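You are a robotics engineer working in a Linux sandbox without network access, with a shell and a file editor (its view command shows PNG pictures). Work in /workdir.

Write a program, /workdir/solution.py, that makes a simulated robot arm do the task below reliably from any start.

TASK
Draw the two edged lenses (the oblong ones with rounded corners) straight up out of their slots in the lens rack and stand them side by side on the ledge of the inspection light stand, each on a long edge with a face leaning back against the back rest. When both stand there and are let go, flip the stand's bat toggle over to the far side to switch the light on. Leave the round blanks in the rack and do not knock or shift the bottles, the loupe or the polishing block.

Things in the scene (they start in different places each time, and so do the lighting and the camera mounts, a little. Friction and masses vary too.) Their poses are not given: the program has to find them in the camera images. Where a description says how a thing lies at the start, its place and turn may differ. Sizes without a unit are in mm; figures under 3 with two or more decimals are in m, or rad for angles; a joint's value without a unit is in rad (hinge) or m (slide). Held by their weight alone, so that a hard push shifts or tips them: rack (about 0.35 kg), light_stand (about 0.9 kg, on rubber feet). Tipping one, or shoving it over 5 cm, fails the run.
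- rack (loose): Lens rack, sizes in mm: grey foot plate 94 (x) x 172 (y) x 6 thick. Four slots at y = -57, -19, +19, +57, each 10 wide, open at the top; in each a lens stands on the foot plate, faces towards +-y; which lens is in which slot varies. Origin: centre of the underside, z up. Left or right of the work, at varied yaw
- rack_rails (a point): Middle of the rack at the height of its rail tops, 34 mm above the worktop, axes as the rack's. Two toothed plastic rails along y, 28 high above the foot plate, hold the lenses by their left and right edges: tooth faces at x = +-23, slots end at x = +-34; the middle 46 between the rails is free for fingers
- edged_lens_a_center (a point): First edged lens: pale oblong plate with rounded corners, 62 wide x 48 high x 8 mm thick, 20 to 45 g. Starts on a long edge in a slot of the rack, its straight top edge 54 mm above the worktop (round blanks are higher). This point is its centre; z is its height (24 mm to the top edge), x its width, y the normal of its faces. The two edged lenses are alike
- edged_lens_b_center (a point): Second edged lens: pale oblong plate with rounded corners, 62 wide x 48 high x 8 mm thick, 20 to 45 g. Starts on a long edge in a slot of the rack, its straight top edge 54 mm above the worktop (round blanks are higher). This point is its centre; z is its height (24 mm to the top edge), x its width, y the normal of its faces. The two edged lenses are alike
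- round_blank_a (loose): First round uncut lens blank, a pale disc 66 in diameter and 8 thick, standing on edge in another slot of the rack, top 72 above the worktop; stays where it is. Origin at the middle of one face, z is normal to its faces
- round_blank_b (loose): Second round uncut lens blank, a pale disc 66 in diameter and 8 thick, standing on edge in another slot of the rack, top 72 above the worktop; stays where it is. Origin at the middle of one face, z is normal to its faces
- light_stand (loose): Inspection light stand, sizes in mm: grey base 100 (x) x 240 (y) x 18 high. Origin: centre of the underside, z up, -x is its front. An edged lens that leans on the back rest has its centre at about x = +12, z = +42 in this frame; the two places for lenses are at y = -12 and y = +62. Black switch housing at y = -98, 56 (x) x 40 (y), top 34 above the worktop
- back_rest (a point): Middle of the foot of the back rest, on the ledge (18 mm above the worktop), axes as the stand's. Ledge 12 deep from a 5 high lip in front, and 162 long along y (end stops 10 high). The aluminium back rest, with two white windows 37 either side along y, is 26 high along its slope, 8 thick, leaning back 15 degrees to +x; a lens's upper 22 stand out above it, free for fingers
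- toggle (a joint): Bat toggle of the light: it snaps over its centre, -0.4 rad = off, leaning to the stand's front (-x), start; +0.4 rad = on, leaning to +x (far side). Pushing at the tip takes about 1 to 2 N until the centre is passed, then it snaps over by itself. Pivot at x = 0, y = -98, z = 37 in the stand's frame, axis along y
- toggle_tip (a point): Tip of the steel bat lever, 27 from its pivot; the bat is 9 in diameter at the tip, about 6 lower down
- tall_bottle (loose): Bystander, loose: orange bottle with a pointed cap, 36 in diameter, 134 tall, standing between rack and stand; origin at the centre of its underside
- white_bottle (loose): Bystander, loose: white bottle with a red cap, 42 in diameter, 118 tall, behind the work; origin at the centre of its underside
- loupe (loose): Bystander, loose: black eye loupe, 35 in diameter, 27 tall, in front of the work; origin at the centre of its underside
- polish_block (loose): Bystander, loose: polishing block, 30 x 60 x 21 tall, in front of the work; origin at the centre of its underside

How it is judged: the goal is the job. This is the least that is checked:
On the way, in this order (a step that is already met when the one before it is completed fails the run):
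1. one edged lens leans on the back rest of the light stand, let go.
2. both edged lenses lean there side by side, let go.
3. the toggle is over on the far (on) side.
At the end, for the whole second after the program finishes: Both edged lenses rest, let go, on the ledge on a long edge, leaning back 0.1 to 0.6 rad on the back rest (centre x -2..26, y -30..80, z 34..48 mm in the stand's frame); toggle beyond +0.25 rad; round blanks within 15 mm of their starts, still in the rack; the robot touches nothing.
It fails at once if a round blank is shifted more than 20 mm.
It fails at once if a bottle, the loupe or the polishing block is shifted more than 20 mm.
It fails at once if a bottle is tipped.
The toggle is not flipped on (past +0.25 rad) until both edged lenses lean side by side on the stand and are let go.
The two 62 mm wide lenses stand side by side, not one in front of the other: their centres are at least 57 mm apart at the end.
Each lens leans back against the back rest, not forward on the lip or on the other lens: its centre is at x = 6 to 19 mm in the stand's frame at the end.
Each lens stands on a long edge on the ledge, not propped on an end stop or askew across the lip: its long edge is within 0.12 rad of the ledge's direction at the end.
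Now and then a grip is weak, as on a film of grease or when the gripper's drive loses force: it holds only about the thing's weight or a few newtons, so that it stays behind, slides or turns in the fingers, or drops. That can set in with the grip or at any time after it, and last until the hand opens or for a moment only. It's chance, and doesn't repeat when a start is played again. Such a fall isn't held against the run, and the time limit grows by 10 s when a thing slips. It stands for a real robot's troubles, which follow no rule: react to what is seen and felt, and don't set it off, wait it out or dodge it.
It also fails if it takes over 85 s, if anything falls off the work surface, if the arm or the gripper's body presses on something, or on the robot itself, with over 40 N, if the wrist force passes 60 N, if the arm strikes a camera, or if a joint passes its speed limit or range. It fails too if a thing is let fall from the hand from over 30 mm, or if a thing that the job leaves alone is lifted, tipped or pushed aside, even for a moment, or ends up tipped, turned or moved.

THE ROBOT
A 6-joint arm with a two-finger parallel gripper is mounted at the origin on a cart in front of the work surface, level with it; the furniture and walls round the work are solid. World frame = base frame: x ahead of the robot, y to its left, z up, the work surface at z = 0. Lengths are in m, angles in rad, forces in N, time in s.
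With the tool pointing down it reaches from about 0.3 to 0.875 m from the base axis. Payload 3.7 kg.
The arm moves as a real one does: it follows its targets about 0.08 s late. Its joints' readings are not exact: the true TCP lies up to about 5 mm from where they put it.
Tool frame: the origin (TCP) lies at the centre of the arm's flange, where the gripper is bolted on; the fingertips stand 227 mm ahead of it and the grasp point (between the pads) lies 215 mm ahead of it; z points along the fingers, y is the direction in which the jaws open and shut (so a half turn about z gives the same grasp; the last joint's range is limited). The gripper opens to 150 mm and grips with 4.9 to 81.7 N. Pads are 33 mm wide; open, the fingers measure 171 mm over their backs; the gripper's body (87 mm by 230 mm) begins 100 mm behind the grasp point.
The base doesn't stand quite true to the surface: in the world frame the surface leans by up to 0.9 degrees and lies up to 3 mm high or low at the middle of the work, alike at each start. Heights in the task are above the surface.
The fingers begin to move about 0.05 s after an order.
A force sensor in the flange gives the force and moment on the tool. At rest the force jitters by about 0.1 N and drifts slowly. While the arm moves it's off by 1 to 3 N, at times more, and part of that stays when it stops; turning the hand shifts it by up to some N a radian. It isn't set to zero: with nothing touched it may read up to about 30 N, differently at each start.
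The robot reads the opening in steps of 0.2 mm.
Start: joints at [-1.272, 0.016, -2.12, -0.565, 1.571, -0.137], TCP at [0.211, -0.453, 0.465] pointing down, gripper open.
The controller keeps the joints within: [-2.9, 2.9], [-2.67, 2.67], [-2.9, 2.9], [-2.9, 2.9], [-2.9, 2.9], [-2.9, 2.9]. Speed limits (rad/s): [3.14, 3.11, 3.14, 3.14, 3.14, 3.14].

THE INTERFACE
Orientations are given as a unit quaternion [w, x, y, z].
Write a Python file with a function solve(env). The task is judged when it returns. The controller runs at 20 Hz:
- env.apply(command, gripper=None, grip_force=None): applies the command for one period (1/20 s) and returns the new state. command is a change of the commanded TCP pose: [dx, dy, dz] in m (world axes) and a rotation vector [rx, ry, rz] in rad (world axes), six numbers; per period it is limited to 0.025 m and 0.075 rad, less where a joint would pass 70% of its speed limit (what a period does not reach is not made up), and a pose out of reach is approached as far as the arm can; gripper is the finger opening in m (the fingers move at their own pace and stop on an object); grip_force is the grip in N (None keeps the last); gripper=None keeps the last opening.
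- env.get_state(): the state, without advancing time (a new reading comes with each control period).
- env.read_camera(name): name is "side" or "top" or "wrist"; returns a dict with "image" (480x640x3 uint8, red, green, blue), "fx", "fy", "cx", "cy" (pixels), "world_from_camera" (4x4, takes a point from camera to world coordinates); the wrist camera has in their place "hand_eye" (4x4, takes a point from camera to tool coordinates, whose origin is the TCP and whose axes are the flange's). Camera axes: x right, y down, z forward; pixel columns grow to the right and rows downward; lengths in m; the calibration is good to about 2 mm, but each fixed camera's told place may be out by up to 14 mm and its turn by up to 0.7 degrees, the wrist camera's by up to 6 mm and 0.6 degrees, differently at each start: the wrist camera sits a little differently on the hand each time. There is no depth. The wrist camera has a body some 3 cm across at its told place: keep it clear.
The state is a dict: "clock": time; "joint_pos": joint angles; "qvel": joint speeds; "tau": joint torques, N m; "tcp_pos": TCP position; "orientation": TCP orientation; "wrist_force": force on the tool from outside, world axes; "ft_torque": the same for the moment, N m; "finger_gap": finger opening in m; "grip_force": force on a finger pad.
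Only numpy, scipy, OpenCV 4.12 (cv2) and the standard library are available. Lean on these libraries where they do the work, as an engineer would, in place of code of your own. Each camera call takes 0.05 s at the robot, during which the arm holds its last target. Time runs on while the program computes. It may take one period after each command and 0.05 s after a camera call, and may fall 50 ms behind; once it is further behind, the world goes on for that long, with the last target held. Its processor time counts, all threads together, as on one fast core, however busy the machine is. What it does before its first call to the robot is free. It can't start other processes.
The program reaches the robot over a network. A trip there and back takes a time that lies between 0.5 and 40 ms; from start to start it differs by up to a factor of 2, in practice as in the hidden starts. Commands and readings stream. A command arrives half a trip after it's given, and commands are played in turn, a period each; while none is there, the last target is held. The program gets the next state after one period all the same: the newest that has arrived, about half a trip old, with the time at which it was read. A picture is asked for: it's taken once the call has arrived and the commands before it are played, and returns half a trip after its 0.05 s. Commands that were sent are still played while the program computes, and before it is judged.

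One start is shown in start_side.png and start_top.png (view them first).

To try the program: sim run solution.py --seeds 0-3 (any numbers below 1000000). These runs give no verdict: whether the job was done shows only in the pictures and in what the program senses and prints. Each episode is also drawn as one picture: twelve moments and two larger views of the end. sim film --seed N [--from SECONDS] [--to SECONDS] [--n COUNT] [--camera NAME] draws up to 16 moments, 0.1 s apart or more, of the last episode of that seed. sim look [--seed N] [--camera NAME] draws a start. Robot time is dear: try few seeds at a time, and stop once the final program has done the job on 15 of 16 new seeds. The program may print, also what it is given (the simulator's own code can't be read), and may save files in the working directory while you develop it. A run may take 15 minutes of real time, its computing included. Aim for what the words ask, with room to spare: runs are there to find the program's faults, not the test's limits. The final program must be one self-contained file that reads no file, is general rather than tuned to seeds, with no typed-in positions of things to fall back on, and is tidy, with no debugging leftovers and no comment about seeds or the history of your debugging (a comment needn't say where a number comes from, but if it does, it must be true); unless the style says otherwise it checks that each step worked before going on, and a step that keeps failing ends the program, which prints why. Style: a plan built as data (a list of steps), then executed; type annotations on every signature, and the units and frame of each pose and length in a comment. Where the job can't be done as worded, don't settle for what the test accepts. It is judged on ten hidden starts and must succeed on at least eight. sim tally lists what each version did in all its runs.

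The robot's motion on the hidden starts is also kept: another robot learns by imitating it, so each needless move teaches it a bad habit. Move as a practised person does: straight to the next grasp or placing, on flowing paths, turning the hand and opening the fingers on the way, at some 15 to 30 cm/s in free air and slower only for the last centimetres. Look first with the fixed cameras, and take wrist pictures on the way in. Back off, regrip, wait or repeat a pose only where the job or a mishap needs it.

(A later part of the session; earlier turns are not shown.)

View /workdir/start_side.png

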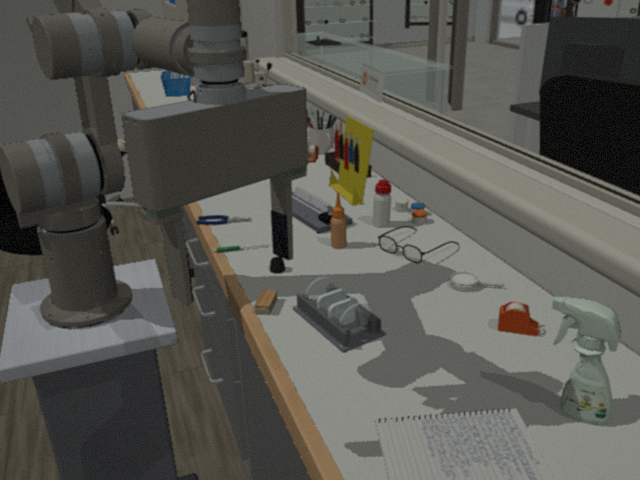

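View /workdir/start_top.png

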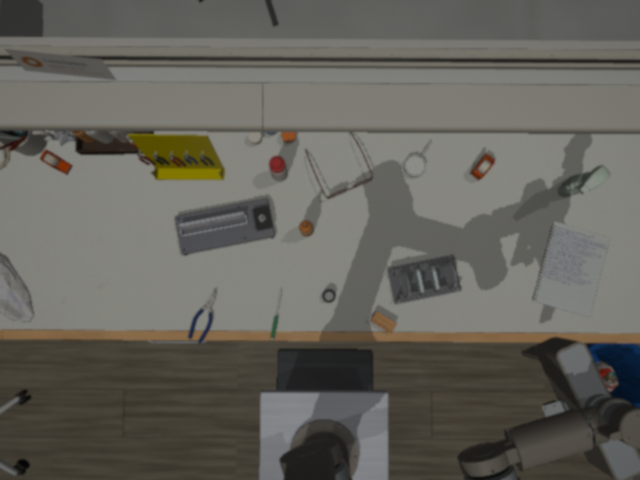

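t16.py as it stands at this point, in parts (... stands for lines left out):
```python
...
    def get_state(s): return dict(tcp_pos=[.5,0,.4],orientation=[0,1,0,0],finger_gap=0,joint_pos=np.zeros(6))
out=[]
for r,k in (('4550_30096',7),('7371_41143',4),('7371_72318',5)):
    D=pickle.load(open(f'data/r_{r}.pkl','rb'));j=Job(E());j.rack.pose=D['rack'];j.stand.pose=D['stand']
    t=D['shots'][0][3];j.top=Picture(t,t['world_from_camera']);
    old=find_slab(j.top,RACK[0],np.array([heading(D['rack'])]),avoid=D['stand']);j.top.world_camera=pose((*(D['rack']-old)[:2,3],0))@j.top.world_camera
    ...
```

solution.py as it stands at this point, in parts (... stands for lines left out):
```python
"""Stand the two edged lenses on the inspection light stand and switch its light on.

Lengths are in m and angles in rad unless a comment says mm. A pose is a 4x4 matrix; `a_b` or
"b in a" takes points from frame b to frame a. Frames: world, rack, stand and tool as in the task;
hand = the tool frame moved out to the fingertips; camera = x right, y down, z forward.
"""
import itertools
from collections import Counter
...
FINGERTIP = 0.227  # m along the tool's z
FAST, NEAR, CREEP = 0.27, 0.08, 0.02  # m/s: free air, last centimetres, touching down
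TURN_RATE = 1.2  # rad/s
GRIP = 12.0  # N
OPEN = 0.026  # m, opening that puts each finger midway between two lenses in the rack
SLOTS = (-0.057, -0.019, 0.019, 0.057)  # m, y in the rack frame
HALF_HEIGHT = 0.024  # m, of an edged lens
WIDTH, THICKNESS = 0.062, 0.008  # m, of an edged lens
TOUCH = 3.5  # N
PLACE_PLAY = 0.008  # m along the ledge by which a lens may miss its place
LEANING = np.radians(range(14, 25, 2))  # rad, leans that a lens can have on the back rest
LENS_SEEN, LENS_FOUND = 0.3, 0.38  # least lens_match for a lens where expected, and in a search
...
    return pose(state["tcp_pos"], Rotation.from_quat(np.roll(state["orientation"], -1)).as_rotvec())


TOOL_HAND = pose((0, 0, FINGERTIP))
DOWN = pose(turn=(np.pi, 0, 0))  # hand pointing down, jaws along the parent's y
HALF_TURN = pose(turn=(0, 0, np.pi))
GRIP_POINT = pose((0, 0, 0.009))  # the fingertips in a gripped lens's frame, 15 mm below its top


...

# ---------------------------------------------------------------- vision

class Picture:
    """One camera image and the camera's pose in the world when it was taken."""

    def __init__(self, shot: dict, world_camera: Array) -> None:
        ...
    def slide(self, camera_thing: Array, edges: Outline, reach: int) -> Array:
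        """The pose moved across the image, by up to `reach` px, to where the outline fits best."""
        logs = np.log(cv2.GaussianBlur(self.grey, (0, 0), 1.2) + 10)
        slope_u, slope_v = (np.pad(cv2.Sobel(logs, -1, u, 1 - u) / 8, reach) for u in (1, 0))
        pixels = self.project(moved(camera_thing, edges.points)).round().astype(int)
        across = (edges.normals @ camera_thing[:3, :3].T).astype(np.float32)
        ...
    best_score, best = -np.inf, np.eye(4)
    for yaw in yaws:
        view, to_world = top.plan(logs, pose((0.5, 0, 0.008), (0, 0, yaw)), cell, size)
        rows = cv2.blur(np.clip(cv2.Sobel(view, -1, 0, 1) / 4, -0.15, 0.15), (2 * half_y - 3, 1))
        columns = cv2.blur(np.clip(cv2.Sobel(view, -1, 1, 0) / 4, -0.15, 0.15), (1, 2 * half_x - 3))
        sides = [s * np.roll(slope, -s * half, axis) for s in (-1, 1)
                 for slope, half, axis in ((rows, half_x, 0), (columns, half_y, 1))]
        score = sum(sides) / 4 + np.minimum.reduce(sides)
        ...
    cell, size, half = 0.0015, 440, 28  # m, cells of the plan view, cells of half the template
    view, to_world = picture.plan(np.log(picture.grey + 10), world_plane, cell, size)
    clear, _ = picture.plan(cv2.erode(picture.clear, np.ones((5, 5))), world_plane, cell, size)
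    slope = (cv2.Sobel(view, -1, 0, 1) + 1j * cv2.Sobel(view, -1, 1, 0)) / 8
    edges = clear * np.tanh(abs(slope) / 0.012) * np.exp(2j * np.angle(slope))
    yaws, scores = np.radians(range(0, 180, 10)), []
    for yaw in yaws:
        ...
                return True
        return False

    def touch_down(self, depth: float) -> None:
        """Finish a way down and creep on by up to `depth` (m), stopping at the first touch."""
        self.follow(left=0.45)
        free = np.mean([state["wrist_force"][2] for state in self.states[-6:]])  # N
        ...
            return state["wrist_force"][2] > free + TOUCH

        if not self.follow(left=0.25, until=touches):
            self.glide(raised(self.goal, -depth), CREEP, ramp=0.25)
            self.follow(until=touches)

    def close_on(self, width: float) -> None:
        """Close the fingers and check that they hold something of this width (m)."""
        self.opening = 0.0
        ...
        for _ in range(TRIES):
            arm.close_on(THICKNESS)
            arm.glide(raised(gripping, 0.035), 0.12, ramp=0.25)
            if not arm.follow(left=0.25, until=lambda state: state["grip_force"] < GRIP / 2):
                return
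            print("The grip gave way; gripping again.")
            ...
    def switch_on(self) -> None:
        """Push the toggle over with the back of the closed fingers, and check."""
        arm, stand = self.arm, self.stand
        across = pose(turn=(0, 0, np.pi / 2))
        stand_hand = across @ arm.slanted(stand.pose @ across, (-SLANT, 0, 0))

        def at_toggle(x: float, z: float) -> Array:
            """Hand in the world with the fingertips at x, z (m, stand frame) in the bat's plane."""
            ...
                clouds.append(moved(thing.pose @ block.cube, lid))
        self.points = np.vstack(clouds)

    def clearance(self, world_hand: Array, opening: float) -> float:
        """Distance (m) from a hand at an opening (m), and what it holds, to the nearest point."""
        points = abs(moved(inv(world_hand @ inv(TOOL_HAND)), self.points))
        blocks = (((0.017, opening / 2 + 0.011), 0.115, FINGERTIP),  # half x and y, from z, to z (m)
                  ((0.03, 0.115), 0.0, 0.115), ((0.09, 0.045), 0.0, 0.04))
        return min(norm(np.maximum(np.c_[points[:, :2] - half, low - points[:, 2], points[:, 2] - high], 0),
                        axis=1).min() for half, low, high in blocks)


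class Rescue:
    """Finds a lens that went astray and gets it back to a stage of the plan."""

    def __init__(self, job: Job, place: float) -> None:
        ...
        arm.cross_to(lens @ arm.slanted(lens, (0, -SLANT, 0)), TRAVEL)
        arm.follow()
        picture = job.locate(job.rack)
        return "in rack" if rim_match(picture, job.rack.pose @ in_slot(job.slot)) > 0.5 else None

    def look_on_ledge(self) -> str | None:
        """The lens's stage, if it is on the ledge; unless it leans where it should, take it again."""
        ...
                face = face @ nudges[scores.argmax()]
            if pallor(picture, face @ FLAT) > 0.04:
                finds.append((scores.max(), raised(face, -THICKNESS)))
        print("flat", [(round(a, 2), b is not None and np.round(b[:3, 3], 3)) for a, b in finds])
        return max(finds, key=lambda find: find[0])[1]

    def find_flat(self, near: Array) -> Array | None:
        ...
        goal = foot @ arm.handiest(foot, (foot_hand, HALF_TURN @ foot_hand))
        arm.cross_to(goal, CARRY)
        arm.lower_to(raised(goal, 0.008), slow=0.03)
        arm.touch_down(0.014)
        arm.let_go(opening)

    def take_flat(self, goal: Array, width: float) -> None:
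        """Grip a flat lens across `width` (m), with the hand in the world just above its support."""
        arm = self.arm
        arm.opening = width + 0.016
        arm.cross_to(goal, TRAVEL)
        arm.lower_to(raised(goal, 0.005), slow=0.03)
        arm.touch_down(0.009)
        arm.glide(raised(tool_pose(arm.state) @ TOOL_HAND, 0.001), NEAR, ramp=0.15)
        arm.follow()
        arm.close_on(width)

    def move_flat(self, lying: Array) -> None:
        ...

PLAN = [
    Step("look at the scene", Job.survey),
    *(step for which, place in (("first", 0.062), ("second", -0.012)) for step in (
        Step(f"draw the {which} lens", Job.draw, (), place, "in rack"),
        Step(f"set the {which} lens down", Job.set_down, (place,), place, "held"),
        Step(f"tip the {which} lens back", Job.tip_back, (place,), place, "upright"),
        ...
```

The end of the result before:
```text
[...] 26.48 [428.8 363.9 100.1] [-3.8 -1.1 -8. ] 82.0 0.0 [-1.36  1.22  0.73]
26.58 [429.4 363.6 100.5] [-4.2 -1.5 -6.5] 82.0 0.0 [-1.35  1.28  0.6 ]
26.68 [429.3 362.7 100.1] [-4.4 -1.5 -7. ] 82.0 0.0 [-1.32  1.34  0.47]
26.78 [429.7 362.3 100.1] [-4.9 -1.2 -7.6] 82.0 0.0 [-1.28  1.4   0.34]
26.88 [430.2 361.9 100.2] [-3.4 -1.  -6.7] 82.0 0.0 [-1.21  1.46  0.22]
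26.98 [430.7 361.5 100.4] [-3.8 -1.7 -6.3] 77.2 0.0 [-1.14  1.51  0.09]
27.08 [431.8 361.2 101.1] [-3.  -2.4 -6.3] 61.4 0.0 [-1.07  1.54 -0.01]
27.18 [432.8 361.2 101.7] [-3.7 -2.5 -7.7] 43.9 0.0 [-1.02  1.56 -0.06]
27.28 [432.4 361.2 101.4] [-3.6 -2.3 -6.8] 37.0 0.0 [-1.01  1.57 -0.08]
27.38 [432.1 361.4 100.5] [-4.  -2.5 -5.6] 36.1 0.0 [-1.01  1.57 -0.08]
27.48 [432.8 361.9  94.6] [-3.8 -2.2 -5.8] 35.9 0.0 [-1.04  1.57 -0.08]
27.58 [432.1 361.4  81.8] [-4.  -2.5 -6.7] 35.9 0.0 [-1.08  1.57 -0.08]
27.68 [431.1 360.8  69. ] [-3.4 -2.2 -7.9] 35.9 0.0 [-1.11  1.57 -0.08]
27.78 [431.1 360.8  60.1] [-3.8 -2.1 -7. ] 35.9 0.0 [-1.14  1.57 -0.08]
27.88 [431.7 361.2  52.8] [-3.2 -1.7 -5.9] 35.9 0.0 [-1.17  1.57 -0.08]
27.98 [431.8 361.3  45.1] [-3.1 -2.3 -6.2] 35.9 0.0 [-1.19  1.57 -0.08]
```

```bash
cd /workdir && python3 - <<'E'
s=open('solution.py').read()
s=s.replace('''    def close_on(self''','''    def ease_off(self) -> None:
        """Take the load off after a touch: rise to 1 mm above where the hand is."""
        self.glide(raised(tool_pose(self.state) @ TOOL_HAND, 0.001), NEAR, ramp=0.15)
        self.follow()

    def close_on(self''')
s=s.replace('''        arm.glide(raised(tool_pose(arm.state) @ TOOL_HAND, 0.001), NEAR, ramp=0.15)
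        arm.follow()
''','''        arm.ease_off()
''')
s=s.replace('''        arm.touch_down(0.014)
''','''        arm.touch_down(0.014)
        arm.ease_off()
''')
open('solution.py','w').write(s)
E
cat solution.py wrap.py hook.py > dev.py && echo "2.9" > data/hookq && sim run dev.py --seeds 208 2>&1 | tail -50
```

View /workdir/pics/film_34_209.png

```text
seed 208: ran (53.01 s, 2.93 s of it while the program computed)
  peaks (forces smoothed over 0.04 s; joint_speed as a share of its limit): {'wrist_N': 44.09, 'joint_speed': 0.69}
  printed:
    HOOK delay 2.9
    Could not set the first lens down: the lens slipped out of the fingers.
         let go 7.94 [ 3.5 61.9 97.7] dF 0.7
         ledge 6 [ 0.234 -0.024]
         ledge 1 [ 0.261 -0.022]
         ledge 7 [0.397 0.004]
    flat [(0.38, False)]
         let go 16.45 [-129.4  -61.9   44.7] dF 0.8
    flat [(0.38, False), (np.float64(0.45), array([ 0.407, -0.395, -0.006]))]
         let go 23.49 [-135.7  -48.4    1.5] dF 0.8
    flat [(0.38, False), (np.float64(0.36), array([ 0.504, -0.346,  0.014]))]
    flat [(0.38, False), (np.float64(0.74), array([ 0.399, -0.385, -0.004]))]
         let go 33.06 [-143.   -44.8   24.9] dF 10.0
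         let go 39.68 [ 3.8 61.2 52.9] dF 10.1
         ledge 6 [0.421 0.062]
         let go 48.52 [  3.8 -12.7  50.3] dF 8.8
         ledge 6 [ 0.585 -0.014]
         ball_match 0.86
    Both lenses lean on the back rest and the light is on.
    rims [-0.08, 1.0, 1.0, 0.35, 1.0, 1.0] merit [8.93 9.67]
    saved 9218_3058 stand [ 0.51  -0.297] 0.36 rack [0.576 0.154] 0.25 q6max 2.19
seed 208 drawn, picture: /workdir/pics/film_35_208.png
1 run
```

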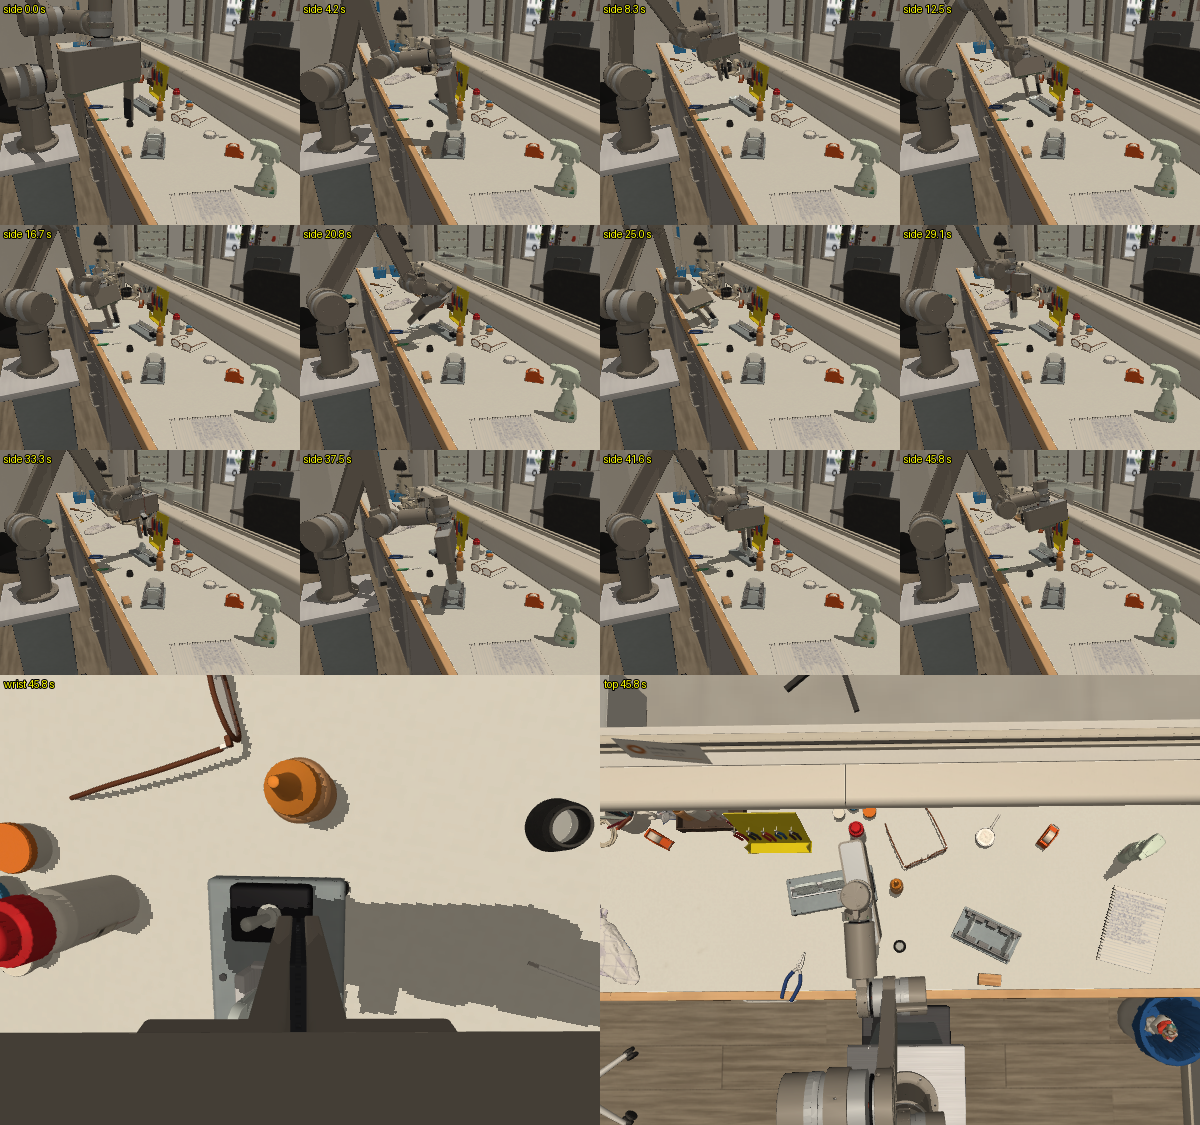

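```bash
cd /workdir && python3 - <<'E'
import pickle,numpy as np
from solution import *
D=pickle.load(open('data/r_9218_3058.pkl','rb'))
f0=np.array(D['log'][0][0]['wrist_force'])
F=[norm(np.array(s['wrist_force'])-f0) for s,*_ in D['log']]
for i,(s,c,g,f) in enumerate(D['log']):
    if max(F[max(0,i-5):i+3])>14:
        h=tool_pose(s)@TOOL_HAND
        print('%.2f'%s['clock'],np.round(h[:3,3]*1000,1),np.round(s['wrist_force']-f0,1),'%.1f %.1f'%(s['finger_gap']*1000,s['grip_force']),np.round(c[2]*1000,1))
E
sim film --seed 208 --from 13 --to 35 --n 16 --camera wrist
```

```text
21.24 [ 407.  -395.2   -4.4] [1.6 0.5 0.7] 64.1 0.0 -0.9
21.29 [ 407.  -395.2   -5.4] [1.  0.4 1.2] 64.1 0.3 -0.8
21.34 [ 407.2 -395.3   -5.6] [-19.2  17.5  43.1] 63.9 21.0 -0.5
21.39 [ 407.2 -395.3   -5.6] [-17.   15.7  39.5] 63.9 19.3 0.5
21.44 [ 407.2 -395.3   -5.6] [-16.1  14.8  37.4] 63.9 18.2 1.4
21.49 [ 407.1 -395.3   -5.6] [-11.2  10.2  27.3] 63.9 13.3 1.4
21.54 [ 407.1 -395.2   -5.4] [0.2 1.3 1.9] 63.9 0.6 0.5
21.59 [ 407.  -395.2   -5.1] [1.2 0.1 0.7] 64.1 0.0 0.0
21.64 [ 407.  -395.3   -4.7] [1.2 0.  0.9] 62.7 0.0 0.0
21.69 [ 406.9 -395.3   -4.6] [1.6 0.1 0.8] 56.8 0.0 0.0
21.74 [ 406.9 -395.2   -4.6] [1.2 0.2 1.4] 49.0 0.1 0.0
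23.24 [ 399.5 -389.5   -3.8] [ 0.2 -0.1  0.6] 48.0 12.0 -1.0
23.29 [ 399.6 -389.6   -4.8] [-0.4  1.1  8.2] 48.0 12.0 -1.0
23.34 [ 400.2 -390.4   -4.8] [-1.6  2.5 15.2] 48.0 12.1 0.5
23.39 [ 400.6 -390.9   -4.8] [-1.7  3.1 16. ] 48.0 12.1 1.2
23.44 [ 400.6 -390.9   -4.8] [-0.1  1.6  7.5] 48.0 12.0 1.2
23.49 [ 400.2 -390.6   -4.7] [-0.1  0.3  1.4] 48.0 12.0 0.5
23.54 [ 399.6 -389.9   -4.6] [ 0.3 -0.   0.6] 48.0 12.0 0.0
23.59 [ 399.2 -389.5   -4.2] [0.2 0.4 0.5] 49.2 0.0 0.0
23.64 [ 399.1 -389.5   -3.9] [0.8 0.2 0.5] 55.0 0.0 0.4
33.01 [ 391.1 -389.6   19.2] [2.2 2.6 1.3] 61.4 12.0 -1.1
33.06 [ 391.9 -390.    18.7] [-0.4  3.3 12.2] 61.4 12.0 -1.0
33.11 [ 392.5 -390.6   18.6] [-1.3  3.8 16.4] 61.4 12.0 0.0
33.16 [ 392.3 -390.8   17.9] [1.4 1.8 1.4] 62.7 0.0 0.0
33.21 [ 391.6 -390.5   17. ] [1.7 2.1 0.8] 68.7 0.0 0.4
33.26 [ 391.6 -390.4   16.8] [1.8 1.7 1.2] 76.1 0.0 1.6
33.31 [ 391.6 -390.3   16.9] [1.9 1.4 1.2] 80.0 0.0 4.0
33.36 [ 391.3 -389.7   17.9] [2.2 1.9 0.4] 81.2 0.0 7.0
39.63 [ 490.3 -238.5   49.9] [-0.9  0.2  2.8] 8.0 12.0 -1.0
39.68 [ 491.1 -238.9   49.8] [-0.7  0.8  9.9] 8.0 12.0 -1.0
39.73 [ 491.8 -239.3   49.7] [-2.3  1.6 14.7] 8.0 12.0 0.0
39.78 [ 491.8 -239.4   49.1] [-1.3  0.5 -0.4] 9.2 0.0 0.0
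39.83 [ 491.2 -239.    48.1] [-0.4  0.2  0.4] 14.9 0.0 0.0
39.88 [ 490.8 -238.7   47.4] [-0.5 -0.5  0.7] 18.2 0.0 0.1
39.93 [ 490.6 -238.4   47.1] [-0.7 -0.5  0.6] 19.3 0.0 0.1
39.98 [ 491.4 -238.1   47.3] [-0.2 -0.5  0.8] 19.8 0.0 0.2
picture: /workdir/pics/part_3_208.png
```

```bash
cd /workdir && python3 - <<'E'
import pickle,glob,os,numpy as np
for f in sorted(glob.glob('data/r_*.pkl'),key=os.path.getmtime):
    D=pickle.load(open(f,'rb'));L=D['log']
    odd=[(round(l[0]['clock'],2),round(l[0]['finger_gap']*1000,1),round(l[0]['grip_force'],1),l[3]) for i,l in enumerate(L) if i>8 and all(k[2]==0 for k in L[i-6:i+1]) and .001<l[0]['finger_gap']<.0085 and l[0]['grip_force']<11]
    if odd: print(f,len(odd),odd[:3],odd[len(odd)//2],odd[-1])
E
```

```text
data/r_2702_34576.pkl 6 [(12.79, 8.0, 4.3, 12.0), (12.84, 8.0, 2.9, 12.0), (12.89, 8.0, 2.8, 12.0)] (12.94, 8.0, 2.8, 12.0) (13.04, 4.6, 0.0, 12.0)
data/r_9122_87193.pkl 91 [(13.78, 8.0, 8.3, 12.0), (13.82, 8.0, 6.0, 12.0), (13.88, 8.0, 5.8, 12.0)] (16.02, 8.0, 5.8, 12.0) (18.36, 8.0, 5.8, 12.0)
data/r_2922_58508.pkl 77 [(4.92, 8.0, 5.5, 12.0), (4.97, 8.0, 4.4, 12.0), (5.02, 8.0, 4.3, 12.0)] (6.9, 8.0, 4.3, 12.0) (8.88, 8.0, 4.3, 12.0)
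data/r_6642_48023.pkl 86 [(13.26, 8.0, 8.6, 12.0), (13.31, 8.0, 7.4, 12.0), (13.36, 8.0, 7.3, 12.0)] (15.41, 8.0, 7.3, 12.0) (17.58, 8.0, 7.3, 12.0)
data/r_9218_92726.pkl 6 [(12.06, 5.7, 0.0, 12.0), (12.11, 1.9, 0.0, 12.0), (16.42, 5.7, 0.0, 12.0)] (16.47, 1.9, 0.0, 12.0) (20.73, 1.9, 0.0, 12.0)
data/r_0941_96617.pkl 32 [(6.59, 8.0, 5.6, 12.0), (6.64, 8.0, 4.5, 40.0), (6.69, 8.0, 4.4, 40.0)] (7.48, 8.0, 4.4, 40.0) (8.23, 8.0, 4.4, 40.0)
data/r_4058_16944.pkl 75 [(12.37, 8.0, 8.8, 12.0), (12.42, 8.0, 8.0, 40.0), (12.47, 8.0, 7.9, 40.0)] (14.22, 8.0, 7.9, 40.0) (16.15, 8.0, 7.9, 40.0)
data/r_2979_9644.pkl 3 [(13.85, 8.0, 3.5, 12.0), (13.9, 8.0, 2.5, 40.0), (13.95, 8.0, 2.4, 40.0)] (13.9, 8.0, 2.5, 40.0) (13.95, 8.0, 2.4, 40.0)
data/r_4550_30096.pkl 4 [(10.12, 6.4, 0.0, 12.0), (10.18, 2.3, 0.0, 12.0), (17.67, 3.7, 0.0, 12.0)] (17.67, 3.7, 0.0, 12.0) (17.72, 1.2, 0.0, 12.0)
```

```bash
cd /workdir && python3 - <<'E'
import pickle,numpy as np
from solution import *
for r in ('2702_34576','9122_87193','2922_58508','6642_48023','4058_16944'):
    L=pickle.load(open(f'data/r_{r}.pkl','rb'))['log']
    i=[i for i,l in enumerate(L) if i>8 and all(k[2]==0 for k in L[i-6:i+1]) and .001<l[0]['finger_gap']<.0085 and l[0]['grip_force']<11][0]
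    print(r,[(round(l[1][2]*1000,1),round(l[0]['grip_force'],1)) for l in L[i-7:i+3]])
E
python3 - <<'E'
s=open('/workdir/solution.py').read()
def rep(a,b):
    global s
    assert s.count(a)==1,a
    s=s.replace(a,b)
rep('''        print("flat", [(round(a, 2), b is not None and np.round(b[:3, 3], 3)) for a, b in finds])
''','')
rep('''    def touch_down(self, depth: float) -> None:
        """Finish a way down and creep on by up to `depth` (m), stopping at the first touch."""''','''    def touch_down(self, depth: float, speed: float = CREEP) -> None:
        """Finish a way down and creep on (m/s) by up to `depth` (m), stopping at a touch."""''')
rep("self.glide(raised(self.goal, -depth), CREEP, ramp=0.25)","self.glide(raised(self.goal, -depth), speed, ramp=0.25)")
rep("arm.touch_down(0.014)","arm.touch_down(0.014, CREEP / 2)")
rep('''        arm.lower_to(raised(goal, 0.005), slow=0.03)
        arm.touch_down(0.009)''','''        arm.lower_to(raised(goal, 0.006), slow=0.03)
        arm.touch_down(0.011, CREEP / 3)''')
open('/workdir/solution.py','w').write(s)
E
awk 'length>100{print FILENAME":"FNR": "$0}' solution.py
```

```text
2702_34576 [(np.float64(0.0), 0.0), (np.float64(0.0), 0.0), (np.float64(0.0), 0.0), (np.float64(0.0), 12.0), (np.float64(0.0), 12.0), (np.float64(0.3), 12.0), (np.float64(1.3), 12.0), (np.float64(2.9), 4.3), (np.float64(4.5), 2.9), (np.float64(5.5), 2.8)]
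9122_87193 [(np.float64(0.0), 0.0), (np.float64(0.0), 0.0), (np.float64(0.0), 0.0), (np.float64(0.0), 12.0), (np.float64(0.0), 12.0), (np.float64(0.3), 12.0), (np.float64(1.3), 12.0), (np.float64(2.9), 8.3), (np.float64(4.5), 6.0), (np.float64(5.5), 5.8)]
2922_58508 [(np.float64(0.0), 0.0), (np.float64(0.0), 0.0), (np.float64(0.0), 0.0), (np.float64(0.0), 12.0), (np.float64(0.0), 12.0), (np.float64(0.3), 12.0), (np.float64(1.3), 12.0), (np.float64(2.9), 5.5), (np.float64(4.5), 4.4), (np.float64(5.5), 4.3)]
6642_48023 [(np.float64(0.0), 0.0), (np.float64(0.0), 0.0), (np.float64(0.0), 0.0), (np.float64(0.0), 12.0), (np.float64(0.0), 12.0), (np.float64(0.3), 12.0), (np.float64(1.3), 12.0), (np.float64(2.9), 8.6), (np.float64(4.5), 7.4), (np.float64(5.5), 7.3)]
4058_16944 [(np.float64(0.0), 0.0), (np.float64(0.0), 0.0), (np.float64(0.0), 0.0), (np.float64(0.0), 12.0), (np.float64(0.0), 12.0), (np.float64(0.3), 12.0), (np.float64(1.3), 12.0), (np.float64(2.9), 8.8), (np.float64(4.5), 8.0), (np.float64(5.5), 7.9)]
solution.py:221:         self.matrix = np.array([[shot["fx"], 0, shot["cx"]], [0, shot["fy"], shot["cy"]], [0, 0, 1]])
solution.py:246:         """An image layer seen square on to a plane: rows along its x, columns along its y, `cell` m each.
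solution.py:351:             cv2.circle(allowed, (to_cells @ avoid[[0, 1, 3], 3]).astype(int), int(0.12 / cell), 0, -1)
solution.py:362:     """Log grey levels along a lens's top edge: a row per offset (m) across it, if enough is seen."""
solution.py:405:         slope = (sample(cv2.Sobel(layer, -1, 1, 0)) + 1j * sample(cv2.Sobel(layer, -1, 0, 1))) / along
solution.py:439:         rows, columns = (np.round(half + part / cell).astype(int) for part in (spots.real, spots.imag))
solution.py:441:         scores.append(sum(cv2.filter2D(np.float32(part(edges)), -1, cv2.blur(part(template), (2, 2)))
solution.py:518:         """Play the path until `left` s remain; stop short, and say so, if a reading meets `until`."""
solution.py:565:         """Go over to above a hand pose in the world, with the fingertips at `height` (m, world z)."""
solution.py:567:             if norm((goal - self.goal)[:2, 3]) < 0.012 and norm(rotvec(inv(goal) @ self.goal)) < 0.1:
solution.py:632:         return (abs(moved(inv(self.pose @ self.shape[0].cube), points)[..., :2]) < 1.05).all(axis=-1)
solution.py:709:         """Of the likeliest slots (m, rack y) for the lenses still to do, the nearest to the stand."""
solution.py:717:         """Start down to a hand pose in a thing's frame, slowly and looking for the last `slow` m."""
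solution.py:725:         """Finish the way down, close on a lens's faces and lift it; grip anew if the grip gives way."""
solution.py:748:         self.rack.pose = find_slab(top, RACK[0], np.radians(range(-90, 90, 4)), avoid=self.stand.pose)
solution.py:771:         self.merit[self.slot] += 2 * min(0.0, rim_match(picture, rack.pose @ in_slot(self.slot)) - 0.5)
solution.py:836: ON_END = pose((0, 0, 0.007), (0, np.pi / 2, 0))  # a lens on a short edge, in the frame of an upright one
solution.py:838: # The hand in a lens's frame, at 45 degrees to its face and with a corner of each pad on a short edge.
solution.py:870:         blocks = (((0.017, opening / 2 + 0.011), 0.115, FINGERTIP),  # half x and y, from z, to z (m)
solution.py:872:         return min(norm(np.maximum(np.c_[points[:, :2] - half, low - points[:, 2], points[:, 2] - high], 0),
solution.py:915:         """The lens's stage, if it is on the ledge; unless it leans where it should, take it again."""
solution.py:990:         """Room (m) for rolling the hand sideways over a lens that lies on this frame in the world."""
solution.py:994:         return min(self.obstacles.clearance(lying @ pose((0, 0, 0.002), (roll, 0, 0)) @ ACROSS @ DOWN, 0.08)
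solution.py:1015:         """Grip a flat lens across `width` (m), with the hand in the world just above its support."""
solution.py:1031:         rooms = [min(self.obstacles.clearance(lying @ hand, width + 0.016), 0.005) for hand, width in grips]
```

```bash
cd /workdir && python3 - <<'E'
s=open('/workdir/solution.py').read()
def rep(a,b):
    global s
    assert s.count(a)==1,a
    s=s.replace(a,b)
rep('''        self.matrix = np.array([[shot["fx"], 0, shot["cx"]], [0, shot["fy"], shot["cy"]], [0, 0, 1]])
''','''        fx, fy, cx, cy = (shot[key] for key in ("fx", "fy", "cx", "cy"))  # px
        self.matrix = np.array([[fx, 0, cx], [0, fy, cy], [0, 0, 1]])
''')
rep('''        """An image layer seen square on to a plane: rows along its x, columns along its y, `cell` m each.

        Also returns the 4x3 matrix from (column, row, 1) to the world.
''','''        """An image layer seen square on to a plane, as `size` by `size` cells of `cell` m.

        Rows go along the plane's x and columns along its y. Also returns the 4x3 matrix from
        (column, row, 1) to the world.
''')
rep('''            cv2.circle(allowed, (to_cells @ avoid[[0, 1, 3], 3]).astype(int), int(0.12 / cell), 0, -1)
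''','''            taken = (to_cells @ avoid[[0, 1, 3], 3]).astype(int)
            cv2.circle(allowed, taken, int(0.12 / cell), 0, -1)
''')
rep('''        rows = cv2.blur(np.clip(cv2.Sobel(view, -1, 0, 1) / 4, -0.15, 0.15), (2 * half_y - 3, 1))
        columns = cv2.blur(np.clip(cv2.Sobel(view, -1, 1, 0) / 4, -0.15, 0.15), (1, 2 * half_x - 3))
''','''        slope_y, slope_x = (np.clip(slope / 4, -0.15, 0.15) for slope in sobel(view))
        rows = cv2.blur(slope_x, (2 * half_y - 3, 1))
        columns = cv2.blur(slope_y, (1, 2 * half_x - 3))
''')
rep('''class Picture:
''','''def sobel(layer: Array) -> tuple[Array, Array]:
    """Eight times an image layer's slope per pixel, to the right and downward."""
    return cv2.Sobel(layer, -1, 1, 0), cv2.Sobel(layer, -1, 0, 1)


class Picture:
''')
rep("(np.pad(cv2.Sobel(logs, -1, u, 1 - u) / 8, reach) for u in (1, 0))","(np.pad(slope / 8, reach) for slope in sobel(logs))")
rep('''"""Log grey levels along a lens's top edge: a row per offset (m) across it, if enough is seen."""''','''"""Log grey levels along a lens's top edge, a row per offset (m) across it; 0 if unseen."""''')
rep('''        slope = (sample(cv2.Sobel(layer, -1, 1, 0)) + 1j * sample(cv2.Sobel(layer, -1, 0, 1))) / along
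''','''        slope_u, slope_v = map(sample, sobel(layer))
        slope = (slope_u + 1j * slope_v) / along
''')
rep('''    slope = (cv2.Sobel(view, -1, 0, 1) + 1j * cv2.Sobel(view, -1, 1, 0)) / 8
''','''    slope_y, slope_x = sobel(view)
    slope = (slope_x + 1j * slope_y) / 8
''')
rep('''        rows, columns = (np.round(half + part / cell).astype(int) for part in (spots.real, spots.imag))
''','''        rows, columns = np.round(half + np.array([spots.real, spots.imag]) / cell).astype(int)
''')
rep('''        scores.append(sum(cv2.filter2D(np.float32(part(edges)), -1, cv2.blur(part(template), (2, 2)))
                          for part in (np.real, np.imag)))
''','''        pairs = ((edges.real, template.real), (edges.imag, template.imag))
        scores.append(sum(cv2.filter2D(np.float32(layer), -1, cv2.blur(kernel, (2, 2)))
                          for layer, kernel in pairs))
''')
rep('''"""Play the path until `left` s remain; stop short, and say so, if a reading meets `until`."""''','''"""Play the path until `left` s remain; True if cut short by a reading meeting `until`."""''')
rep('''"""Go over to above a hand pose in the world, with the fingertips at `height` (m, world z)."""''','''"""Go over to above a hand pose in the world, fingertips at `height` (m, world z)."""''')
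rep('''            if norm((goal - self.goal)[:2, 3]) < 0.012 and norm(rotvec(inv(goal) @ self.goal)) < 0.1:
''','''            shift, turn = (goal - self.goal)[:2, 3], rotvec(inv(goal) @ self.goal)
            if norm(shift) < 0.012 and norm(turn) < 0.1:
''')
rep('''        return (abs(moved(inv(self.pose @ self.shape[0].cube), points)[..., :2]) < 1.05).all(axis=-1)
''','''        in_cube = moved(inv(self.pose @ self.shape[0].cube), points)
        return (abs(in_cube[..., :2]) < 1.05).all(axis=-1)
''')
rep('''"""Of the likeliest slots (m, rack y) for the lenses still to do, the nearest to the stand."""''','''"""Of the likeliest slots (m, rack y) for the lenses left, the nearest to the stand."""''')
rep('''"""Start down to a hand pose in a thing's frame, slowly and looking for the last `slow` m."""''','''"""Start down to a hand pose in a thing's frame; slow and look for the last `slow` m."""''')
rep('''"""Finish the way down, close on a lens's faces and lift it; grip anew if the grip gives way."""''','''"""Finish the way down, close on a lens's faces and lift; regrip if the grip gives way."""''')
rep('''state["grip_force"] < GRIP / 2''','''state["grip_force"] < WEAK_GRIP''')
rep('''GRIP = 12.0  # N
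''','''GRIP, WEAK_GRIP = 12.0, 9.0  # N: as ordered, and the reading below which it has given way
''')
rep('''        self.rack.pose = find_slab(top, RACK[0], np.radians(range(-90, 90, 4)), avoid=self.stand.pose)
''','''        self.rack.pose = find_slab(top, RACK[0], np.radians(range(-90, 90, 4)),
                                   avoid=self.stand.pose)
''')
rep('''        self.merit[self.slot] += 2 * min(0.0, rim_match(picture, rack.pose @ in_slot(self.slot)) - 0.5)
''','''        rim = rim_match(picture, rack.pose @ in_slot(self.slot))
        self.merit[self.slot] += 2 * min(0.0, rim - RIM_SEEN)
''')
rep('''        return "in rack" if rim_match(picture, job.rack.pose @ in_slot(job.slot)) > 0.5 else None
''','''        rim = rim_match(picture, job.rack.pose @ in_slot(job.slot))
        return "in rack" if rim > RIM_SEEN else None
''')
rep('''TRIES = 4 ''','''RIM_SEEN = 0.5  # least rim_match for an edged lens in a slot
TRIES = 4 ''')
rep('''ON_END = pose((0, 0, 0.007), (0, np.pi / 2, 0))  # a lens on a short edge, in the frame of an upright one
ACROSS = pose(turn=(0, 0, np.pi / 2))
# The hand in a lens's frame, at 45 degrees to its face and with a corner of each pad on a short edge.
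''','''ON_END = pose((0, 0, 0.007), (0, np.pi / 2, 0))  # a lens on a short edge, in an upright one's frame
# The hand in a lens's frame, at 45 degrees to its face, with a corner of each pad on a short edge.
''')
rep('''HALF_TURN = pose(turn=(0, 0, np.pi))
''','''ACROSS, HALF_TURN = pose(turn=(0, 0, np.pi / 2)), pose(turn=(0, 0, np.pi))  # about the parent's z
''')
rep('''        across = pose(turn=(0, 0, np.pi / 2))
        stand_hand = across @ arm.slanted(stand.pose @ across, (-SLANT, 0, 0))
''','''        stand_hand = ACROSS @ arm.slanted(stand.pose @ ACROSS, (-SLANT, 0, 0))
''')
a=s.index("    def clearance(self");b=s.index("class Rescue:")
s=s[:a]+'''    def clearance(self, world_hand: Array, opening: float) -> float:
        """Distance (m) from a hand at an opening (m), and what it holds, to the nearest point."""
        points = moved(inv(world_hand), self.points)
        # Half sizes and the z of the centre (m, hand frame): fingers, body, wrist camera's mount.
        blocks = (((0.017, opening / 2 + 0.011, 0.056), -0.056), ((0.03, 0.115, 0.058), -0.17),
                  ((0.09, 0.045, 0.02), -0.207))
        return min(norm(np.maximum(abs(points - (0, 0, z)) - half, 0), axis=1).min()
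                   for half, z in blocks)


'''+s[b:]
rep('''"""The lens's stage, if it is on the ledge; unless it leans where it should, take it again."""''','''"""The lens's stage, if it is on the ledge; take it again unless it leans in its place."""''')
rep('''"""Room (m) for rolling the hand sideways over a lens that lies on this frame in the world."""''','''"""Room (m) for rolling the hand sideways over a lens lying on a frame in the world."""''')
rep('''        return min(self.obstacles.clearance(lying @ pose((0, 0, 0.002), (roll, 0, 0)) @ ACROSS @ DOWN, 0.08)
                   for roll in (-np.pi / 4, 0, np.pi / 4))
''','''        rolls = (pose((0, 0, 0.002), (roll, 0, 0)) for roll in (-np.pi / 4, 0, np.pi / 4))
        return min(self.obstacles.clearance(lying @ roll @ ACROSS @ DOWN, 0.08) for roll in rolls)
''')
rep('''"""Grip a flat lens across `width` (m), with the hand in the world just above its support."""''','''"""Grip a flat lens across `width` (m), at a hand pose in the world on its support."""''')
rep('''        rooms = [min(self.obstacles.clearance(lying @ hand, width + 0.016), 0.005) for hand, width in grips]
''','''        rooms = [min(self.obstacles.clearance(lying @ hand, width + 0.016), 0.005)
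                 for hand, width in grips]
''')
rep('''Lengths are in m and angles in rad unless a comment says mm. A pose is a 4x4 matrix; `a_b` or
"b in a" takes points from frame b to frame a. Frames: world, rack, stand and tool as in the task;
hand = the tool frame moved out to the fingertips; camera = x right, y down, z forward.
''','''The top camera finds the rack and the stand, and wrist pictures on the way in refine them. Each lens
is gripped by its faces, stood upright on the ledge by touch and tipped onto the back rest.

Lengths are in m and angles in rad unless a comment says mm. A pose is a 4x4 matrix; `a_b` or
"b in a" takes points from frame b to frame a. Frames: world, rack, stand, lens and tool as in the
task; hand = the tool frame moved out to the fingertips; camera = x right, y down, z forward.
''')
rep("TOOL_HAND = pose((0, 0, FINGERTIP))\n","TOOL_HAND = pose((0, 0, FINGERTIP))  # the hand in the tool frame\n")
rep("TOUCH = 3.5  # N\n","TOUCH = 3.5  # N, rise of the wrist force that counts as a touch\n")
rep('''    *(step for which, place in (("first", 0.062), ("second", -0.012)) for step in (
''','''    *(step for which, place in zip(("first", "second"), PLACES) for step in (
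''')
rep('''HALF_HEIGHT = 0.024 ''','''PLACES = (0.062, -0.012)  # m, y of the two places on the ledge in the stand frame
HALF_HEIGHT = 0.024 ''')
open('/workdir/solution.py','w').write(s)
E
awk 'length>100{print FILENAME":"FNR": "$0}' solution.py; python3 t16.py; python3 -m pyflakes solution.py; wc -l solution.py; sed -n '690,850p' solution.py
```

```text
0.308748722076416
0 0.048 [0, 0, 0, 0, 0]
0 0.062 [0, 0, 0, 0, 0]
-0.3 0.048 [0, 0, 0, 0, 0]
-0.3 0.062 [0, 0, 0, 0, 0]
0.3 0.048 [0, 0, 0, 0, 0]
0.3 0.062 [0, 0, 1, 0, 2]
[0.4        0.39       0.00244198] 0.0277849347369242
0.29608726501464844
0 0.048 [0, 4, 0, 7, 0]
0 0.062 [0, 0, 0, 0, 0]
-0.3 0.048 [6, 7, 3, 7, 1]
-0.3 0.062 [0, 0, 0, 0, 0]
0.3 0.048 [0, 4, 0, 6, 0]
0.3 0.062 [0, 0, 0, 0, 0]
[ 4.00000000e-01  2.10000000e-01 -2.64901819e-04] 0.024916452649959647
0.301220178604126
0 0.048 [0, 0, 0, 0, 0]
0 0.062 [0, 0, 0, 0, 0]
-0.3 0.048 [0, 0, 0, 0, 0]
-0.3 0.062 [0, 0, 0, 0, 0]
0.3 0.048 [0, 0, 0, 0, 0]
0.3 0.062 [0, 0, 0, 0, 0]
[0.43       0.36       0.00122808] 0.02606968981041847
1126 solution.py
        picture.world_camera = world_tool @ self.hand_eye
        for block in gripper_blocks(gap):
            picture.cover(inv(self.hand_eye) @ block.cube)
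        if self.arm.holding:
            camera_lens = inv(self.hand_eye) @ TOOL_HAND @ inv(self.lens_hand)
            picture.cover(camera_lens @ box((-34, 34), (-5, 5), (-26, 26)).cube)
        return picture

    def locate(self, thing: Thing) -> Picture:
        """Correct a thing's pose from a wrist picture; the arm moves on meanwhile."""
        picture = self.snap()
        self.arm.step()
        guess = inv(picture.world_camera) @ thing.pose
        reach = 16 if thing.sighted else 60  # px
        guess = picture.slide(guess, picture.outline(guess, thing.shape), reach)
        found, agree = fit_pose([(picture, picture.outline(guess, thing.shape))], guess,
                                (0.005, 0.005, 0.003, 0.003, 0.003, 0.03), (6, 4, 2.5, 2))
        if agree < 0.4:
            thing.sighted = False
            raise StepFailed(f"the {thing.name} is not where it was expected")
        thing.pose, thing.sighted = picture.world_camera @ found, True
        return picture

    def ledge_match(self, picture: Picture, places: Array, leans: Array,
                    stance: Array = np.eye(4)) -> tuple[float, float]:
        """Best match of a lens on the ledge over places (m, stand y) and leans (rad); its place.

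        `stance` is the lens in the frame of one that stands on a long edge.
        """
        foot = pose((0, -0.004, -HALF_HEIGHT))  # the bottom edge at the back, in the lens's frame
        tips = np.array([foot @ pose((0, slip, 0), (lean, 0, 0)) @ inv(foot) @ stance
                         for lean in leans for slip in (-0.002, 0, 0.002)])
        lenses = self.stand.pose @ np.array([on_ledge(place) for place in places])[:, None] @ tips
        scores = lens_match(picture, lenses.reshape(-1, 4, 4), stance[0, :3])
        scores = scores.reshape(len(places), -1).max(axis=1)
        return float(scores.max()), float(places[scores.argmax()])

    def choose_slot(self) -> float:
        """Of the likeliest slots (m, rack y) for the lenses left, the nearest to the stand."""
        slots = sorted(self.merit, key=self.merit.get)[len(self.placed) - 2:]
        stand_in_rack = inv(self.rack.pose) @ self.stand.pose
        return min(slots, key=lambda slot: abs(slot - stand_in_rack[1, 3]))

    # ---- moving

    def come_down(self, thing: Thing, thing_hand: Array, slow: float) -> Picture:
        """Start down to a hand pose in a thing's frame; slow and look for the last `slow` m."""
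        self.arm.lower_to(thing.pose @ thing_hand, slow)
        self.arm.follow(left=slow / NEAR - 0.15)
        picture = self.locate(thing)
        self.arm.glide(thing.pose @ thing_hand, NEAR, ramp=0.25)
        return picture

    def grip_and_lift(self) -> None:
        """Finish the way down, close on a lens's faces and lift; regrip if the grip gives way."""
        arm = self.arm
        gripping = arm.goal
        arm.follow(left=0.05)
        for _ in range(TRIES):
            arm.close_on(THICKNESS)
            arm.glide(raised(gripping, 0.035), 0.12, ramp=0.25)
            if not arm.follow(left=0.25, until=lambda state: state["grip_force"] < WEAK_GRIP):
                return
            print("The grip gave way; gripping again.")
            arm.glide(gripping, NEAR, ramp=0.15)
            arm.follow()
            arm.let_go(0.016)
        raise StepFailed("the grip keeps giving way")

    # ---- steps

    def survey(self) -> None:
        """Find the stand, the rack and the edged lenses in the top camera's picture."""
        shot = self.env.read_camera("top")
        top = self.top = Picture(shot, np.array(shot["world_from_camera"]))
        self.snap()
        self.stand.pose = find_slab(top, STAND[0], np.radians(range(-48, 49, 4)), dark=STAND[1])
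        self.rack.pose = find_slab(top, RACK[0], np.radians(range(-90, 90, 4)),
                                   avoid=self.stand.pose)
        for slot in SLOTS:
            levels = rim_levels(top, self.rack.pose @ in_slot(slot), np.linspace(-0.002, 0.002, 5))
            self.merit[slot] = 2 * float(levels.mean(axis=1).max())

    def draw(self) -> None:
        """Grip the next edged lens by its faces and draw it up out of its slot."""
        arm, rack = self.arm, self.rack
        self.slot = self.choose_slot()
        self.lens_hand = GRIP_POINT @ arm.slanted(rack.pose @ in_slot(self.slot), (0, -SLANT, 0))
        arm.opening = OPEN
        arm.cross_to(rack.pose @ in_slot(self.slot) @ self.lens_hand, TRAVEL)
        if not rack.sighted:
            before = rack.pose[:2, 3]
            picture = self.locate(rack)
            if not self.stand.sighted:
                top_error = pose((*(rack.pose[:2, 3] - before), 0))
                self.stand.pose = top_error @ self.stand.pose
                self.top.world_camera = top_error @ self.top.world_camera
            for slot in self.merit:
                self.merit[slot] += rim_match(picture, rack.pose @ in_slot(slot))
            self.slot = self.choose_slot()
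        picture = self.come_down(rack, in_slot(self.slot) @ self.lens_hand, slow=0.055)
        rim = rim_match(picture, rack.pose @ in_slot(self.slot))
        self.merit[self.slot] += 2 * min(0.0, rim - RIM_SEEN)
        if self.choose_slot() != self.slot:
            raise StepFailed("this slot does not seem to hold an edged lens")
        self.grip_and_lift()

    def set_down(self, place: float) -> None:
        """Carry the held lens to a place (m, stand y) and stand it upright on the ledge."""
        arm, stand = self.arm, self.stand
        self.lens_hand = arm.handiest(stand.pose @ on_ledge(place),
                                      (self.lens_hand, HALF_TURN @ self.lens_hand))
        seated = on_ledge(place) @ self.lens_hand
        arm.cross_to(stand.pose @ seated, CARRY)
        if not stand.sighted:
            self.locate(stand)
        self.come_down(stand, pose((0, 0, 0.005)) @ seated, slow=0.065)
        arm.touch_down(0.009)
        arm.let_go(0.02)

    def tip_back(self, place: float) -> None:
        """Tip the lens at a place (m, stand y) onto the back rest with the front finger."""
        arm, stand = self.arm, self.stand
        lens = stand.pose @ on_ledge(place)
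        pushed = lens @ pose((0, -0.0165, 0.001)) @ GRIP_POINT @ arm.slanted(lens, (-SLANT, 0, 0))
        arm.glide(pushed, 0.05, ramp=0.25)
        arm.follow()
        arm.glide(raised(pushed, 0.045), 0.2, ramp=0.25)
        arm.follow(left=0.2)

    def confirm(self, place: float) -> None:
        """See that a lens leans on the back rest at a place (m, stand y), and count it as done."""
        places = place + np.linspace(-PLACE_PLAY, PLACE_PLAY, 9)
        if self.ledge_match(self.snap(), places, LEANING)[0] < LENS_SEEN:
            raise StepFailed("it is not seen leaning on the back rest")
        del self.merit[self.slot]
        self.placed.append(place)
        self.stand.shape.append(box((-34, 34), (-21, 5), (-24, 25), frame=on_ledge(place)))

    def switch_on(self) -> None:
        """Push the toggle over with the back of the closed fingers, and check."""
        arm, stand = self.arm, self.stand
        stand_hand = ACROSS @ arm.slanted(stand.pose @ ACROSS, (-SLANT, 0, 0))

        def at_toggle(x: float, z: float) -> Array:
            """Hand in the world with the fingertips at x, z (m, stand frame) in the bat's plane."""
            return stand.pose @ pose((x, TOGGLE[1], z)) @ stand_hand

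        arm.opening = 0.0
        arm.glide(at_toggle(-0.034, 0.085), FAST)
        arm.follow(left=0.3)
        arm.glide(at_toggle(-0.034, 0.05), 0.15, ramp=0.25)
        arm.follow(left=0.15)
        arm.glide(at_toggle(-0.0105, 0.05), 0.05, ramp=0.2)
        arm.follow()
        arm.glide(at_toggle(-0.028, 0.095), 0.2, ramp=0.3)
        arm.follow()
        picture = self.locate(stand)
        ball = TOGGLE + 0.0225 * np.array([np.sin(0.4), 0, np.cos(0.4)])  # its centre when on
        if ball_match(picture, moved(stand.pose, ball), 0.0045) < 0.4:
            raise StepFailed("the toggle is not over")
```

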